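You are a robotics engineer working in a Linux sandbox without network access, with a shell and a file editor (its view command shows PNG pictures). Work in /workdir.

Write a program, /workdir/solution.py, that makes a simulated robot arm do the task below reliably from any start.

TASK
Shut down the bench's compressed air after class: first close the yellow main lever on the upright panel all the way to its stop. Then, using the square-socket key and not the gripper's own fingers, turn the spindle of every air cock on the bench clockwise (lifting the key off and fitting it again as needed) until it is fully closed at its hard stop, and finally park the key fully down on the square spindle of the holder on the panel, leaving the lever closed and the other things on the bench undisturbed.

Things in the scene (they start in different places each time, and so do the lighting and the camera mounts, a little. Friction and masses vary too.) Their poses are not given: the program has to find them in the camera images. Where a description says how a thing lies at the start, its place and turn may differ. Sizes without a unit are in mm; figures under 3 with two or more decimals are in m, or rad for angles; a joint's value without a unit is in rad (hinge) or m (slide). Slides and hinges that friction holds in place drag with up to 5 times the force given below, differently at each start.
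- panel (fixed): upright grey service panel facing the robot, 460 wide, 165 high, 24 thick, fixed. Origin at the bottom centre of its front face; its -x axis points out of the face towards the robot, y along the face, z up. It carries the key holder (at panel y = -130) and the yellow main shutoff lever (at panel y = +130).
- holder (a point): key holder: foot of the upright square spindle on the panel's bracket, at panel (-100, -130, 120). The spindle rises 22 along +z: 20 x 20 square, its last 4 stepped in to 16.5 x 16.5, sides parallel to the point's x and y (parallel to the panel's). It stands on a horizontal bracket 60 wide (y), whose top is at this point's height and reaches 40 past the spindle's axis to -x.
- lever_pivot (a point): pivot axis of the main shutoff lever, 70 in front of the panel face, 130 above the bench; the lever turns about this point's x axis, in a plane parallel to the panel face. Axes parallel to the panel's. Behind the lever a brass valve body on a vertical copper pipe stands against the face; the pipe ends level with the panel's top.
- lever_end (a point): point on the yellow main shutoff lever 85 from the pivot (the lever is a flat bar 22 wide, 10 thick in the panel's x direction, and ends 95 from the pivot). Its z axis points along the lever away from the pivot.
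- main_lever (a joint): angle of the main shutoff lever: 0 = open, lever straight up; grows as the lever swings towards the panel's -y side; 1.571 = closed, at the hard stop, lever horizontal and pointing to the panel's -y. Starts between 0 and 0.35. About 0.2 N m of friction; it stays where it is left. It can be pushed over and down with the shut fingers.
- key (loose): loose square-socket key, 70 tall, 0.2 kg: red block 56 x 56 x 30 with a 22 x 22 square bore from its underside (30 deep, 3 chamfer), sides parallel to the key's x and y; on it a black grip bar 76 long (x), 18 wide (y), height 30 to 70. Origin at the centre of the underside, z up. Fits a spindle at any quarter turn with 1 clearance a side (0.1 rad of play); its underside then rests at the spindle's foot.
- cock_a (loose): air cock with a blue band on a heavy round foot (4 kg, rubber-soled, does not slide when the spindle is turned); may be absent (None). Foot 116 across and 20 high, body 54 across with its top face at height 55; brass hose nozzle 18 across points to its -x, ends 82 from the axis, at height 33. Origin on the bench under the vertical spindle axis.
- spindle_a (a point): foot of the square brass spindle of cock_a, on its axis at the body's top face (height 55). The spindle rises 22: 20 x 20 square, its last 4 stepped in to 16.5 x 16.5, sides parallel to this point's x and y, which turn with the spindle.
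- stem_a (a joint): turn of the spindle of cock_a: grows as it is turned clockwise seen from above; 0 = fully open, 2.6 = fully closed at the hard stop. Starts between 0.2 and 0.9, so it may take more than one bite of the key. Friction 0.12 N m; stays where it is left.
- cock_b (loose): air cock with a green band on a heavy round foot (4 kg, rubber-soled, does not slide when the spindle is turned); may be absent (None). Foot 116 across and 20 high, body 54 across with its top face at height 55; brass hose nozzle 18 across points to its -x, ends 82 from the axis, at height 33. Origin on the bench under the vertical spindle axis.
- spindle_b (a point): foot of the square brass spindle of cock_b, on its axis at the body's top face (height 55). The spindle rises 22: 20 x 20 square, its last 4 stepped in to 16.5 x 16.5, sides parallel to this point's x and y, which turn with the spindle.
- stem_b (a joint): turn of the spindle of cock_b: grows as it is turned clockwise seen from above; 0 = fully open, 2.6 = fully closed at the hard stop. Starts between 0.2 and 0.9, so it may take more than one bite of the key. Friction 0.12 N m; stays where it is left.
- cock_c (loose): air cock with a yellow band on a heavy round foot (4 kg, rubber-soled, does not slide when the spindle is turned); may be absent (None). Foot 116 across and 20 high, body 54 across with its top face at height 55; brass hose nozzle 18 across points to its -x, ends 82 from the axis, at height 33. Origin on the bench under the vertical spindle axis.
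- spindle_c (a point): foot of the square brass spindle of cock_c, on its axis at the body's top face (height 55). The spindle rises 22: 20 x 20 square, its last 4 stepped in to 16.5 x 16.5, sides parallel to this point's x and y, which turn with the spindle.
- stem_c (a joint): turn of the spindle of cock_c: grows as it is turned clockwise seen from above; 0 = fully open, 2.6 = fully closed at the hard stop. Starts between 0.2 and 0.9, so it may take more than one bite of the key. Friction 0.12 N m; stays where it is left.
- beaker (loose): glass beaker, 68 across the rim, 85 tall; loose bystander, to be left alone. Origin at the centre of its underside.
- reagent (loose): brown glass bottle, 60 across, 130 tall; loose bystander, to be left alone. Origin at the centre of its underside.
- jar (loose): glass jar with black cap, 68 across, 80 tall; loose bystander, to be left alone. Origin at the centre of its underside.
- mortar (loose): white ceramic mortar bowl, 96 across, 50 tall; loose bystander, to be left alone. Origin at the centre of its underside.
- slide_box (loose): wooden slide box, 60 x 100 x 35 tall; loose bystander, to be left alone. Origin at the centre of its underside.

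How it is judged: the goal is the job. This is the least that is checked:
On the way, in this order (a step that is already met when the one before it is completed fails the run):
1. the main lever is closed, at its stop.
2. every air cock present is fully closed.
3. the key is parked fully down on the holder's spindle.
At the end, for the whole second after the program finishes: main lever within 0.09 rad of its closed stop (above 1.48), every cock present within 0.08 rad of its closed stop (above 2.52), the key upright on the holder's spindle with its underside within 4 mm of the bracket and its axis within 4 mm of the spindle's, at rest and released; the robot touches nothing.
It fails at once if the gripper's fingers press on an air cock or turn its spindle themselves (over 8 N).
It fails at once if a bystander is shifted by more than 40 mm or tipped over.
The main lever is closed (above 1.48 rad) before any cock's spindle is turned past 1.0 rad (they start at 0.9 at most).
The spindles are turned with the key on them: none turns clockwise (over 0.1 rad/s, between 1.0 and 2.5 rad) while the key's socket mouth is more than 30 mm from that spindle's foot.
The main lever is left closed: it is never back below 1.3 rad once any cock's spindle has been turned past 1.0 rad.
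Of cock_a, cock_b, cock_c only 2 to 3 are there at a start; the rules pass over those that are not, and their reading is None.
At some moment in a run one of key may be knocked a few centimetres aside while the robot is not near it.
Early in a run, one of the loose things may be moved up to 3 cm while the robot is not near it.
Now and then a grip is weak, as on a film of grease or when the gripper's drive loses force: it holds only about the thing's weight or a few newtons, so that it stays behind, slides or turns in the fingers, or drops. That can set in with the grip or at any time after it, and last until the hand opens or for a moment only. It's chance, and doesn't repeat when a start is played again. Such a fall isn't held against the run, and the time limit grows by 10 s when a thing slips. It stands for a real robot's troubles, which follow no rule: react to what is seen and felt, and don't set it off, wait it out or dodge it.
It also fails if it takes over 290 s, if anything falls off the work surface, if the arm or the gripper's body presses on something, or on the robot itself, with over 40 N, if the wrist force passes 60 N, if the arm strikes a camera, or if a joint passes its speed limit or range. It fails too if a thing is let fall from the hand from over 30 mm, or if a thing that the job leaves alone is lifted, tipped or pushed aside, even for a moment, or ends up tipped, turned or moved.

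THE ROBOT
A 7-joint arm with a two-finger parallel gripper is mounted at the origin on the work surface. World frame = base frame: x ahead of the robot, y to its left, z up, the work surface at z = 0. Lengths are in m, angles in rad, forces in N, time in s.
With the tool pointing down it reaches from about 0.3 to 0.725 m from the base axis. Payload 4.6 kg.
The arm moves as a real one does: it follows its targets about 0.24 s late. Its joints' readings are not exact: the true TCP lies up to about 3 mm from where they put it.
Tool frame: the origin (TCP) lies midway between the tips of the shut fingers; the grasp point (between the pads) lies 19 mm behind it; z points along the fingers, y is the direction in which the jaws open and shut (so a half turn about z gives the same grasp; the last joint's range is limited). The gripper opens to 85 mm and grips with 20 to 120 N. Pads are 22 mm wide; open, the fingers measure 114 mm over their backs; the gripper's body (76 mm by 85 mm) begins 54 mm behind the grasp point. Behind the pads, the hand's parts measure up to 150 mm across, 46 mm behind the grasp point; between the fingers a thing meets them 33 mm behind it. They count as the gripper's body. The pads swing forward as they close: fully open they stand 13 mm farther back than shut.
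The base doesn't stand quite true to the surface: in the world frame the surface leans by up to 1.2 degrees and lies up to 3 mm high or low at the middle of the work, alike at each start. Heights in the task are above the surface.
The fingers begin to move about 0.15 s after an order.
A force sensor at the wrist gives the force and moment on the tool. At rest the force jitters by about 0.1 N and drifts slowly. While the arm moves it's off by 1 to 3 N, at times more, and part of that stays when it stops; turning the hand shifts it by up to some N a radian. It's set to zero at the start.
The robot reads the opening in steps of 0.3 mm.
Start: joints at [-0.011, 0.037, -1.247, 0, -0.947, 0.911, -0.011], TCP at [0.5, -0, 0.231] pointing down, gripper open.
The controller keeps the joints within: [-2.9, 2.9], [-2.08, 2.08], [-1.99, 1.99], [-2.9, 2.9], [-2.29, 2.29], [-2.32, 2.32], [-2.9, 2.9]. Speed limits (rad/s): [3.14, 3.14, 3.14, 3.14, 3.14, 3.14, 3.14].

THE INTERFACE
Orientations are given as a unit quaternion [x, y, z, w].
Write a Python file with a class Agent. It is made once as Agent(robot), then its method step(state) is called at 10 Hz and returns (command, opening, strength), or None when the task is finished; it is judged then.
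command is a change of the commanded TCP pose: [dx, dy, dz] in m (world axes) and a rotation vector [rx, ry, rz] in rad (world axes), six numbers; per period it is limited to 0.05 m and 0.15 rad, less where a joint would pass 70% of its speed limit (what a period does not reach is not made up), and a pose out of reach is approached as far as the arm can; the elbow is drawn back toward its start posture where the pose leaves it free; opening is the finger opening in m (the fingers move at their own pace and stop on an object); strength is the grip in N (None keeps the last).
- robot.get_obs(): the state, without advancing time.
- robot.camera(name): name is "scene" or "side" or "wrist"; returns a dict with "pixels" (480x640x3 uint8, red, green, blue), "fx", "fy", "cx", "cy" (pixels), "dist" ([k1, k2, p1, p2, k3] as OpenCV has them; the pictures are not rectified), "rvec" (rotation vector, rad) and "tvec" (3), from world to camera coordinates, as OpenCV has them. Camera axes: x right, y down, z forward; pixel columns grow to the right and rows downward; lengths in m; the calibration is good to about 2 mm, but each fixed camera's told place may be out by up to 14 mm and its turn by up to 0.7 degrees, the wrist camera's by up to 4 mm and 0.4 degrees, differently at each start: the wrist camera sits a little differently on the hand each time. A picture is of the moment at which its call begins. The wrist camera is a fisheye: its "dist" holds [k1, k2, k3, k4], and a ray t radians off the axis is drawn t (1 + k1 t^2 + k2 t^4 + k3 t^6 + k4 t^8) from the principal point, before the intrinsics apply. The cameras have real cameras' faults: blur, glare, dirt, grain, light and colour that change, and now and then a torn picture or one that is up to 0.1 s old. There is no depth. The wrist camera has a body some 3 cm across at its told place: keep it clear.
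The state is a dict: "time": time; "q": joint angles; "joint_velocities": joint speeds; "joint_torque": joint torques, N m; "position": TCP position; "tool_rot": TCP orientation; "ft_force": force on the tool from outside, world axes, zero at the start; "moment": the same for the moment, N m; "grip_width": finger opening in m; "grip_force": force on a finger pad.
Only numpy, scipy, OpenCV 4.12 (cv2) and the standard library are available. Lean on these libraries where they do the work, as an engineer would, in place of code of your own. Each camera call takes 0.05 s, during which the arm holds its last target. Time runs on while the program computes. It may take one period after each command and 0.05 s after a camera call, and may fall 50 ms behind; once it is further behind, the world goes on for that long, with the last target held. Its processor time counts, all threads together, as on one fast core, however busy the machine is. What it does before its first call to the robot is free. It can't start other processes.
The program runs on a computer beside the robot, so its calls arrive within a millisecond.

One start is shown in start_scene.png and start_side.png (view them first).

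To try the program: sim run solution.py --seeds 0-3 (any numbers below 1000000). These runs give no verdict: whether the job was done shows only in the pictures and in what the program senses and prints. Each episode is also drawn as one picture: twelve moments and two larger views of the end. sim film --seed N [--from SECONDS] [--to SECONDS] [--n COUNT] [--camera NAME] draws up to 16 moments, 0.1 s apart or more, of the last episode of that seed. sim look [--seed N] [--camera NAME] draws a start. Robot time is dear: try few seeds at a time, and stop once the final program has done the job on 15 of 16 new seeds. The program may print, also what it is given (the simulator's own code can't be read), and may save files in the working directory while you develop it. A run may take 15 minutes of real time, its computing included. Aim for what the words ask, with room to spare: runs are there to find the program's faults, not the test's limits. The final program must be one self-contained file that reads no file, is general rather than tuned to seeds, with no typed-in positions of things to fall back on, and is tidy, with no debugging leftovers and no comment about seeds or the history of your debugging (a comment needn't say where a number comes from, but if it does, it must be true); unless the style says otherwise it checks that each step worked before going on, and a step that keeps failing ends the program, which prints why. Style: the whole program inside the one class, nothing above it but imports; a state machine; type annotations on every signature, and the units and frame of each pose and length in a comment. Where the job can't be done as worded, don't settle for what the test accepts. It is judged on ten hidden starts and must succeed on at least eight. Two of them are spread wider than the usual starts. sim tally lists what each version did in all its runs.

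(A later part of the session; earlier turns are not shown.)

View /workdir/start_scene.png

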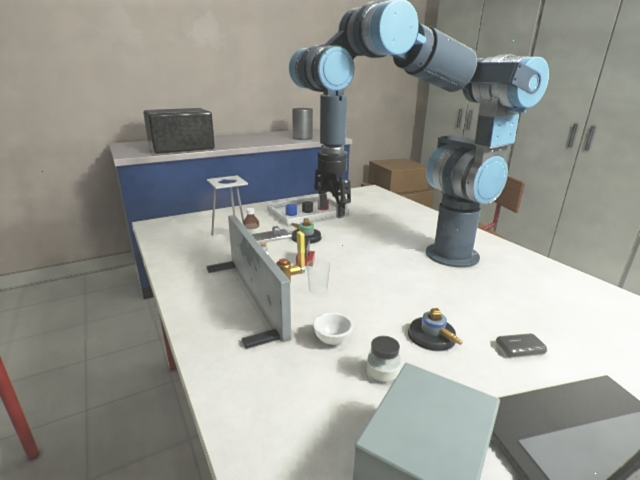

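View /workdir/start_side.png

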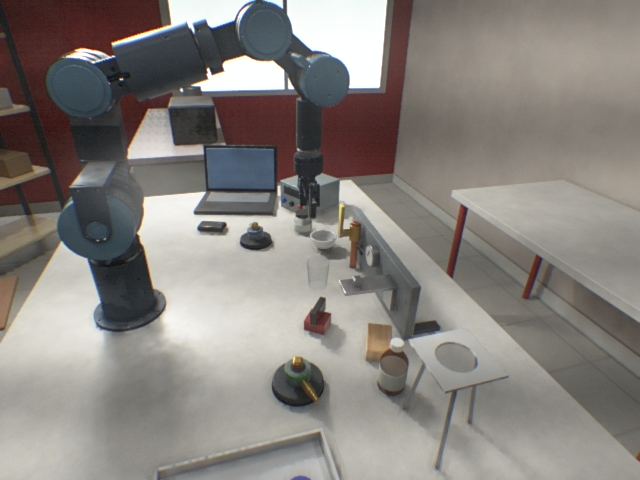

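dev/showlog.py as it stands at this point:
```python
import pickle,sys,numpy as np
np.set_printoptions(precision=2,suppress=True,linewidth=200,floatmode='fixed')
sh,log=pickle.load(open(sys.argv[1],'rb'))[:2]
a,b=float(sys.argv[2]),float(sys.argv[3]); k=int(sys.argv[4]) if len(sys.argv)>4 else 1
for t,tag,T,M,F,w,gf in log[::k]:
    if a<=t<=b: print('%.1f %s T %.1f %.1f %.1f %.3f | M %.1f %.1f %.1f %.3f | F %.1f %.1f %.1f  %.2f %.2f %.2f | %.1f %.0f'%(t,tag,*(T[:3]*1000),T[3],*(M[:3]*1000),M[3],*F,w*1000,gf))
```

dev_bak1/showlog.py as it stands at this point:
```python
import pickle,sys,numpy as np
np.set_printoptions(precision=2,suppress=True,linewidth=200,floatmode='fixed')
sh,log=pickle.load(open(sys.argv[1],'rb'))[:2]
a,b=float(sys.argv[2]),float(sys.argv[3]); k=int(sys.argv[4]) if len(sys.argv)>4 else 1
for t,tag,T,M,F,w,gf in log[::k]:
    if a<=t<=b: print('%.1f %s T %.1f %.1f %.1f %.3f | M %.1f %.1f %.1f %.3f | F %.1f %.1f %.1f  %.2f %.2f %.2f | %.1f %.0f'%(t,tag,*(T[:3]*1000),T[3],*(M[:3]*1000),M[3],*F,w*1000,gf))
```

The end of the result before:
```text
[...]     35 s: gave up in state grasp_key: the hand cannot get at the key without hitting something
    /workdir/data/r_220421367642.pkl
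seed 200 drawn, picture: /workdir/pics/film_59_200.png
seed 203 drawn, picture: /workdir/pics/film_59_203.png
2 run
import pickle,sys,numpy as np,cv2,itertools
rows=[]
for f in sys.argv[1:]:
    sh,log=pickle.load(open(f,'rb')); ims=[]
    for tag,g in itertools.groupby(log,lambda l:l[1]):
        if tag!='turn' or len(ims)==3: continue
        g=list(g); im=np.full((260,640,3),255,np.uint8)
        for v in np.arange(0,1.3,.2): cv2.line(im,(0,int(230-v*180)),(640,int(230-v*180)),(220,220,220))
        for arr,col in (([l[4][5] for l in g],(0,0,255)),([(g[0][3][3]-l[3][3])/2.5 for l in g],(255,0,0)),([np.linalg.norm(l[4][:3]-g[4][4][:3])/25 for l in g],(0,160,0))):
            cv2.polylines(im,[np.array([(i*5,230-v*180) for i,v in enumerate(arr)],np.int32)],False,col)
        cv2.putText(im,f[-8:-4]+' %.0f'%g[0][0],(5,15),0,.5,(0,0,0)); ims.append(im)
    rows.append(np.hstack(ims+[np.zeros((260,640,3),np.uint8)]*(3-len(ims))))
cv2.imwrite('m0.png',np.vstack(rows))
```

```bash
cd /workdir && python3 dev/showlog.py data/r_220421370933.pkl 58 63.6 1;  python3 dev/showlog.py data/r_220421370933.pkl 77.5 82 1
```

```text
58.1 turn T 520.2 -263.3 109.4 0.902 | M 520.3 -263.4 108.2 1.021 | F -0.8 -1.0 -2.3  -0.18 0.14 -0.14 | 15.3 121
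58.2 turn T 520.1 -263.4 109.4 0.842 | M 520.1 -263.2 108.4 1.003 | F -0.7 -2.0 -1.7  -0.41 0.18 -0.13 | 15.3 121
58.3 turn T 520.1 -263.5 109.4 0.782 | M 520.0 -263.3 108.5 0.965 | F -1.7 -3.9 -2.4  -0.81 0.43 0.31 | 15.3 121
58.4 turn T 520.1 -263.7 109.4 0.722 | M 519.9 -263.5 108.6 0.914 | F -1.8 -6.6 -1.7  -1.55 0.37 0.27 | 15.3 121
58.5 turn T 520.0 -263.9 109.4 0.662 | M 519.9 -263.7 108.7 0.858 | F -2.1 -7.1 -2.1  -1.55 0.39 0.12 | 15.3 121
58.6 turn T 519.9 -264.1 109.4 0.602 | M 519.9 -263.7 108.7 0.800 | F -1.4 -6.1 -2.1  -1.37 0.35 -0.05 | 15.3 121
58.7 turn T 519.9 -264.2 109.4 0.542 | M 519.9 -263.8 108.7 0.740 | F -1.8 -4.9 -2.5  -1.10 0.34 -0.13 | 15.3 121
58.8 turn T 519.8 -264.3 109.4 0.482 | M 519.9 -263.9 108.8 0.681 | F -2.2 -3.7 -2.0  -0.77 0.35 -0.07 | 15.3 121
58.9 turn T 519.8 -264.4 109.4 0.422 | M 519.8 -264.0 108.8 0.621 | F -1.1 -2.6 -1.9  -0.51 0.27 0.07 | 15.3 121
59.0 turn T 519.8 -264.4 109.4 0.362 | M 519.8 -264.1 108.8 0.561 | F 0.1 -1.8 -1.9  -0.32 0.21 0.21 | 15.3 121
59.1 turn T 519.8 -264.4 109.4 0.302 | M 519.8 -264.1 108.8 0.501 | F -0.7 -0.7 -2.0  -0.19 0.14 0.27 | 15.3 121
59.2 turn T 519.8 -264.4 109.4 0.242 | M 519.8 -264.1 108.9 0.442 | F -0.4 -0.9 -2.4  -0.11 0.11 0.29 | 15.3 121
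59.3 turn T 519.8 -264.4 109.4 0.182 | M 519.8 -264.2 108.9 0.382 | F -0.8 -0.6 -1.9  -0.10 0.10 0.25 | 15.3 121
59.4 turn T 519.8 -264.4 109.4 0.122 | M 519.7 -264.2 108.9 0.321 | F -0.5 -0.8 -2.7  -0.12 0.08 0.17 | 15.3 121
59.5 turn T 519.8 -264.4 109.4 0.062 | M 519.7 -264.2 108.9 0.261 | F -0.4 -1.0 -2.0  -0.12 0.08 0.07 | 15.3 121
59.6 turn T 519.8 -264.4 109.4 0.002 | M 519.7 -264.2 108.9 0.201 | F -0.6 -0.4 -1.8  -0.15 0.07 -0.03 | 15.3 121
59.7 turn T 519.8 -264.4 109.4 -0.058 | M 519.7 -264.2 108.9 0.141 | F -0.2 -0.6 -2.2  -0.15 0.08 -0.11 | 15.3 121
59.8 turn T 519.8 -264.4 109.4 -0.118 | M 519.7 -264.2 108.9 0.081 | F 0.3 -1.3 -2.8  -0.15 0.07 -0.08 | 15.3 121
59.9 turn T 519.8 -264.4 109.4 -0.178 | M 519.7 -264.2 108.9 0.022 | F -0.5 -0.6 -1.2  -0.16 0.06 -0.06 | 15.3 121
60.0 turn T 519.8 -264.4 109.4 -0.238 | M 519.7 -264.1 108.9 -0.038 | F -0.8 -0.7 -2.4  -0.17 0.05 0.03 | 15.3 121
60.1 turn T 519.8 -264.4 109.4 -0.298 | M 519.7 -264.2 108.9 -0.098 | F -0.3 -0.6 -1.8  -0.16 0.06 0.13 | 15.3 121
60.2 turn T 519.8 -264.4 109.4 -0.358 | M 519.7 -264.1 108.9 -0.158 | F -0.8 -1.1 -1.9  -0.14 0.05 0.22 | 15.3 121
60.3 turn T 519.8 -264.4 109.4 -0.418 | M 519.7 -264.1 108.9 -0.218 | F -0.3 -1.6 -2.1  -0.17 0.05 0.29 | 15.3 121
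60.4 turn T 519.8 -264.4 109.4 -0.478 | M 519.7 -264.1 108.9 -0.278 | F -0.5 -0.8 -2.0  -0.17 0.04 0.30 | 15.3 121
60.5 turn T 519.8 -264.4 109.4 -0.538 | M 519.7 -264.1 108.9 -0.339 | F -0.4 -1.0 -2.3  -0.19 0.04 0.24 | 15.3 121
60.6 turn T 519.8 -264.4 109.4 -0.598 | M 519.7 -264.1 108.9 -0.399 | F -0.7 -0.5 -2.0  -0.19 0.04 0.14 | 15.3 121
60.7 turn T 519.8 -264.4 109.4 -0.658 | M 519.7 -264.1 108.9 -0.459 | F -0.2 -1.5 -2.0  -0.19 0.02 0.03 | 15.3 121
60.8 turn T 519.8 -264.4 109.4 -0.718 | M 519.7 -264.1 108.9 -0.519 | F 0.1 -0.5 -2.0  -0.21 0.02 -0.06 | 15.3 121
60.9 turn T 519.8 -264.4 109.4 -0.778 | M 519.7 -264.1 108.9 -0.579 | F -0.4 -0.8 -3.0  -0.19 0.03 -0.10 | 15.3 121
61.0 turn T 519.8 -264.4 109.4 -0.838 | M 519.7 -264.1 108.9 -0.639 | F -0.5 -0.5 -2.1  -0.19 0.04 -0.08 | 15.3 121
61.1 turn T 519.8 -264.4 109.4 -0.898 | M 519.7 -264.1 108.9 -0.699 | F 0.1 -0.5 -2.3  -0.17 0.02 0.00 | 15.3 121
61.2 turn T 519.8 -264.4 109.4 -0.958 | M 519.7 -264.1 108.9 -0.758 | F -0.6 -0.4 -2.3  -0.16 0.01 0.12 | 15.3 121
61.3 turn T 519.8 -264.4 109.4 -1.018 | M 519.7 -264.1 108.9 -0.818 | F -0.3 -0.3 -1.5  -0.14 0.01 0.25 | 15.3 121
61.4 turn T 519.8 -264.4 109.4 -1.078 | M 519.7 -264.1 108.9 -0.879 | F -0.2 -0.7 -2.1  -0.14 -0.00 0.29 | 15.3 121
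61.5 turn T 519.8 -264.4 109.4 -1.138 | M 519.7 -264.1 108.9 -0.939 | F -0.7 -1.0 -2.4  -0.15 0.01 0.30 | 15.3 121
61.6 turn T 519.8 -264.4 109.4 -1.150 | M 519.7 -264.1 108.9 -0.999 | F -0.5 -1.0 -2.1  -0.17 0.02 0.20 | 15.3 121
61.7 turn T 519.8 -264.4 109.4 -1.162 | M 519.7 -264.1 109.0 -1.058 | F -0.5 -0.5 -2.1  -0.18 0.03 0.07 | 15.3 121
61.8 turn T 519.8 -264.4 109.4 -1.174 | M 519.7 -264.1 109.0 -1.104 | F -0.3 -0.4 -1.9  -0.17 0.04 -0.11 | 15.3 121
61.9 turn T 519.8 -264.4 109.4 -1.186 | M 519.7 -264.1 109.0 -1.133 | F -0.4 -0.6 -1.5  -0.13 0.06 -0.10 | 15.3 121
62.0 turn T 519.8 -264.4 109.4 -1.041 | M 519.8 -264.2 109.1 -1.152 | F -0.7 -0.4 -2.3  -0.03 0.14 0.22 | 15.3 121
62.1 turn T 519.8 -264.4 109.4 -1.041 | M 519.8 -264.2 109.3 -1.166 | F -1.4 0.1 -2.1  -0.04 0.27 0.23 | 15.3 121
62.2 turn T 519.8 -264.4 109.4 -1.041 | M 519.9 -264.2 109.3 -1.135 | F -0.3 -0.1 -2.1  -0.01 0.01 -0.30 | 15.3 121
62.3 turn T 519.8 -264.4 109.4 -1.041 | M 519.9 -264.2 109.4 -1.089 | F -0.5 0.5 -2.1  0.04 -0.05 0.05 | 15.3 121
62.4 turn T 519.8 -264.4 109.4 -1.041 | M 519.9 -264.2 109.4 -1.064 | F -0.4 0.3 -2.1  0.02 -0.01 0.25 | 15.3 121
62.5 turn T 519.8 -264.4 109.4 -1.041 | M 519.9 -264.2 109.4 -1.051 | F -0.4 -0.4 -2.2  -0.02 -0.02 -0.36 | 15.3 121
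62.6 turn T 519.8 -264.4 109.4 -1.041 | M 520.0 -264.3 109.5 -1.046 | F -0.3 -0.0 -2.4  0.03 -0.02 0.16 | 15.3 121
62.7 turn T 519.8 -264.4 111.4 -1.038 | M 519.9 -264.3 109.4 -1.044 | F -0.3 -0.3 -2.3  -0.01 -0.00 0.18 | 15.3 121
62.8 turn T 519.8 -264.4 113.4 -1.043 | M 519.9 -264.2 109.4 -1.042 | F -0.6 -0.3 -2.1  0.00 -0.01 -0.34 | 15.3 121
62.9 turn T 519.8 -264.4 115.4 -1.038 | M 519.9 -264.3 109.9 -1.041 | F -0.3 -0.1 -2.2  0.01 -0.04 0.27 | 15.3 121
63.0 turn T 519.8 -264.4 117.4 -1.037 | M 520.0 -264.3 110.9 -1.041 | F -0.3 -0.0 -2.9  -0.02 -0.02 0.07 | 15.3 121
63.1 turn T 519.8 -264.4 119.4 -1.042 | M 519.8 -264.3 112.5 -1.040 | F -0.2 0.0 -2.1  0.02 -0.03 -0.32 | 15.3 121
63.2 turn T 519.8 -264.4 121.4 -1.041 | M 519.8 -264.4 114.6 -1.039 | F 0.1 -0.0 -1.9  0.01 -0.00 0.01 | 15.3 121
63.3 turn T 519.8 -264.4 123.4 -1.042 | M 519.8 -264.4 116.7 -1.039 | F -0.2 -0.1 -2.0  0.00 -0.01 -0.01 | 15.3 121
63.4 turn T 519.8 -264.4 125.4 -1.041 | M 519.8 -264.5 118.7 -1.040 | F -0.5 -0.4 -2.0  -0.01 -0.03 0.00 | 15.3 121
63.5 turn T 519.8 -264.4 127.4 -1.041 | M 519.8 -264.5 120.7 -1.041 | F -0.5 -0.4 -2.2  0.01 -0.01 0.01 | 15.3 121
63.6 turn T 519.8 -264.4 129.4 -1.042 | M 519.8 -264.5 122.8 -1.041 | F -0.6 0.3 -2.4  0.01 -0.03 -0.04 | 15.3 121
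77.6 turn T 519.8 -263.7 109.5 -1.192 | M 519.9 -263.7 108.7 -1.130 | F -1.2 -1.7 -2.0  -0.48 0.25 -0.16 | 15.3 121
77.7 turn T 519.8 -263.8 109.5 -1.204 | M 519.8 -263.8 108.9 -1.154 | F -1.4 -3.4 -1.8  -0.81 0.38 0.18 | 15.3 121
77.8 turn T 519.8 -263.9 109.5 -1.216 | M 519.8 -263.8 109.1 -1.172 | F -1.6 -3.9 -1.8  -0.90 0.43 0.30 | 15.3 121
77.9 turn T 519.8 -264.0 109.5 -1.228 | M 519.8 -263.8 109.3 -1.187 | F -1.5 -3.7 -2.3  -0.89 0.42 0.30 | 15.3 121
78.0 turn T 519.7 -264.0 109.5 -1.240 | M 519.8 -263.8 109.4 -1.200 | F -2.0 -3.8 -2.1  -0.92 0.42 0.18 | 15.3 121
78.1 turn T 519.7 -264.1 109.5 -1.252 | M 519.8 -263.9 109.4 -1.213 | F -1.8 -3.6 -1.8  -0.89 0.41 0.02 | 15.3 121
78.2 turn T 519.6 -264.2 109.5 -1.264 | M 519.8 -263.9 109.4 -1.225 | F -1.8 -3.5 -1.6  -0.78 0.37 -0.14 | 15.3 121
78.3 turn T 519.6 -264.3 109.5 -1.276 | M 519.8 -263.9 109.5 -1.237 | F -1.5 -3.0 -1.8  -0.62 0.31 -0.11 | 15.3 121
78.4 turn T 519.6 -264.3 109.5 -1.288 | M 519.8 -264.0 109.5 -1.249 | F -0.9 -2.2 -1.8  -0.41 0.22 0.14 | 15.3 121
78.5 turn T 519.6 -264.3 109.5 -1.300 | M 519.7 -264.1 109.5 -1.261 | F -0.8 -1.6 -2.3  -0.24 0.14 0.31 | 15.3 121
78.6 turn T 519.6 -264.3 109.5 -1.312 | M 519.7 -264.1 109.5 -1.273 | F -0.6 -0.8 -1.9  -0.18 0.10 0.00 | 15.3 121
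78.7 turn T 519.6 -264.3 109.5 -1.324 | M 519.7 -264.1 109.5 -1.285 | F -0.3 -0.2 -2.0  -0.07 0.04 -0.14 | 15.3 121
78.8 turn T 519.6 -264.3 109.5 -1.336 | M 519.7 -264.2 109.5 -1.297 | F 0.1 0.3 -2.3  0.06 -0.00 0.24 | 15.3 121
78.9 turn T 519.6 -264.3 109.5 -1.348 | M 519.7 -264.2 109.5 -1.309 | F -0.4 0.3 -2.2  0.07 0.00 0.16 | 15.3 121
79.0 turn T 519.6 -264.3 109.5 -1.360 | M 519.7 -264.2 109.5 -1.321 | F -0.2 0.4 -2.0  0.09 -0.03 -0.04 | 15.3 121
79.1 turn T 519.6 -264.3 109.5 -1.372 | M 519.7 -264.2 109.5 -1.333 | F 0.2 0.5 -2.1  0.14 -0.05 0.15 | 15.3 121
79.2 turn T 519.6 -264.3 109.5 -1.384 | M 519.7 -264.2 109.6 -1.344 | F 0.1 0.4 -1.9  0.14 -0.04 0.35 | 15.3 121
79.3 turn T 519.6 -264.3 109.5 -1.232 | M 519.7 -264.2 109.6 -1.356 | F 0.1 0.3 -2.0  0.15 -0.05 0.47 | 15.3 121
79.4 turn T 519.6 -264.3 109.5 -1.232 | M 519.7 -264.2 109.6 -1.367 | F -0.1 0.7 -1.9  0.18 -0.04 0.56 | 15.3 121
79.5 turn T 519.6 -264.3 109.5 -1.232 | M 519.7 -264.2 109.6 -1.333 | F 0.5 1.3 -1.9  0.23 -0.11 0.08 | 15.3 121
79.6 turn T 519.6 -264.3 109.5 -1.232 | M 519.6 -264.3 109.5 -1.286 | F 0.1 0.6 -2.4  0.03 -0.03 -0.02 | 15.3 121
79.7 turn T 519.6 -264.3 109.5 -1.232 | M 519.6 -264.3 109.5 -1.258 | F -0.3 0.4 -2.1  0.03 -0.04 -0.13 | 15.3 121
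79.8 turn T 519.6 -264.3 109.5 -1.232 | M 519.6 -264.3 109.5 -1.245 | F 0.0 -0.1 -1.8  0.01 0.00 0.33 | 15.3 121
79.9 turn T 519.6 -264.3 109.5 -1.232 | M 519.6 -264.3 109.5 -1.239 | F -0.3 -0.1 -2.0  -0.03 -0.00 -0.30 | 15.3 121
80.0 turn T 519.6 -264.3 111.5 -1.231 | M 519.6 -264.3 109.6 -1.236 | F -0.1 0.1 -1.9  0.01 -0.01 0.03 | 15.3 121
80.1 turn T 519.6 -264.3 113.5 -1.226 | M 519.6 -264.3 109.6 -1.235 | F -0.2 -0.1 -2.0  0.01 0.00 0.25 | 15.3 121
80.2 turn T 519.6 -264.3 115.5 -1.231 | M 519.6 -264.3 110.0 -1.235 | F -0.6 -0.2 -2.2  0.01 -0.01 -0.35 | 15.3 121
80.3 turn T 519.6 -264.3 117.5 -1.228 | M 519.5 -264.3 111.0 -1.232 | F -0.2 0.3 -2.1  0.04 -0.03 0.14 | 15.3 121
80.4 turn T 519.6 -264.3 119.5 -1.225 | M 519.5 -264.3 112.7 -1.232 | F -0.2 0.4 -2.3  0.01 0.00 0.14 | 15.3 121
80.5 turn T 519.6 -264.3 121.5 -1.230 | M 519.6 -264.3 114.8 -1.232 | F -0.2 -0.1 -2.3  0.00 -0.02 -0.37 | 15.3 121
80.6 turn T 519.6 -264.3 123.5 -1.225 | M 519.6 -264.4 116.8 -1.230 | F 0.2 -0.1 -2.4  0.04 -0.03 0.27 | 15.3 121
80.7 turn T 519.6 -264.3 125.5 -1.224 | M 519.6 -264.4 118.8 -1.230 | F -0.2 -0.1 -2.1  -0.01 -0.01 0.03 | 15.3 121
80.8 turn T 519.6 -264.3 127.5 -1.229 | M 519.6 -264.4 120.9 -1.230 | F -0.4 -0.0 -2.4  0.01 -0.02 -0.32 | 15.3 121
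80.9 turn T 519.6 -264.3 129.5 -1.224 | M 519.6 -264.4 122.9 -1.228 | F -0.3 -0.2 -2.2  0.02 -0.01 0.34 | 15.3 121
81.0 turn T 519.6 -264.3 131.5 -1.226 | M 519.6 -264.4 124.9 -1.229 | F 0.3 0.0 -2.2  -0.01 -0.01 -0.13 | 15.3 121
81.1 turn T 519.6 -264.3 133.5 -1.226 | M 519.6 -264.4 126.9 -1.229 | F 0.1 -0.2 -2.3  0.01 -0.01 -0.00 | 15.3 121
81.2 turn T 519.6 -264.3 133.9 -1.226 | M 519.6 -264.5 128.9 -1.229 | F -0.2 0.0 -2.4  0.01 -0.04 -0.01 | 15.3 121
81.3 turn T 519.6 -264.3 133.9 -1.226 | M 519.6 -264.4 130.9 -1.229 | F -0.2 -0.3 -2.1  -0.01 -0.02 0.01 | 15.3 121
81.4 turn T 519.6 -264.3 133.9 -1.226 | M 519.6 -264.4 132.4 -1.228 | F -0.3 -0.2 -2.4  -0.00 -0.04 -0.01 | 15.3 121
81.5 turn T 519.6 -264.3 133.9 -1.226 | M 519.7 -264.3 133.3 -1.228 | F 0.1 -0.2 -2.6  -0.01 -0.03 -0.00 | 15.3 121
81.6 turn T 519.6 -264.3 133.9 -1.226 | M 519.6 -264.3 133.6 -1.228 | F -0.0 -0.1 -2.4  0.01 -0.02 0.01 | 15.3 121
81.7 turn T 519.6 -264.3 136.2 -1.226 | M 519.6 -264.3 133.8 -1.228 | F 0.0 -0.2 -2.3  -0.00 -0.02 0.01 | 15.3 121
81.8 turn T 519.6 -264.3 142.6 -1.226 | M 519.6 -264.3 133.9 -1.228 | F 0.0 -0.2 -2.4  0.03 -0.03 0.01 | 15.3 121
81.9 turn T 519.6 -264.3 152.7 -1.226 | M 519.6 -264.2 134.5 -1.228 | F 0.3 -0.1 -2.5  0.00 -0.01 -0.00 | 15.3 121
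82.0 turn T 519.6 -264.3 165.4 -1.226 | M 519.5 -264.2 137.2 -1.228 | F -0.2 1.0 -2.4  0.01 -0.01 -0.01 | 15.3 121
```

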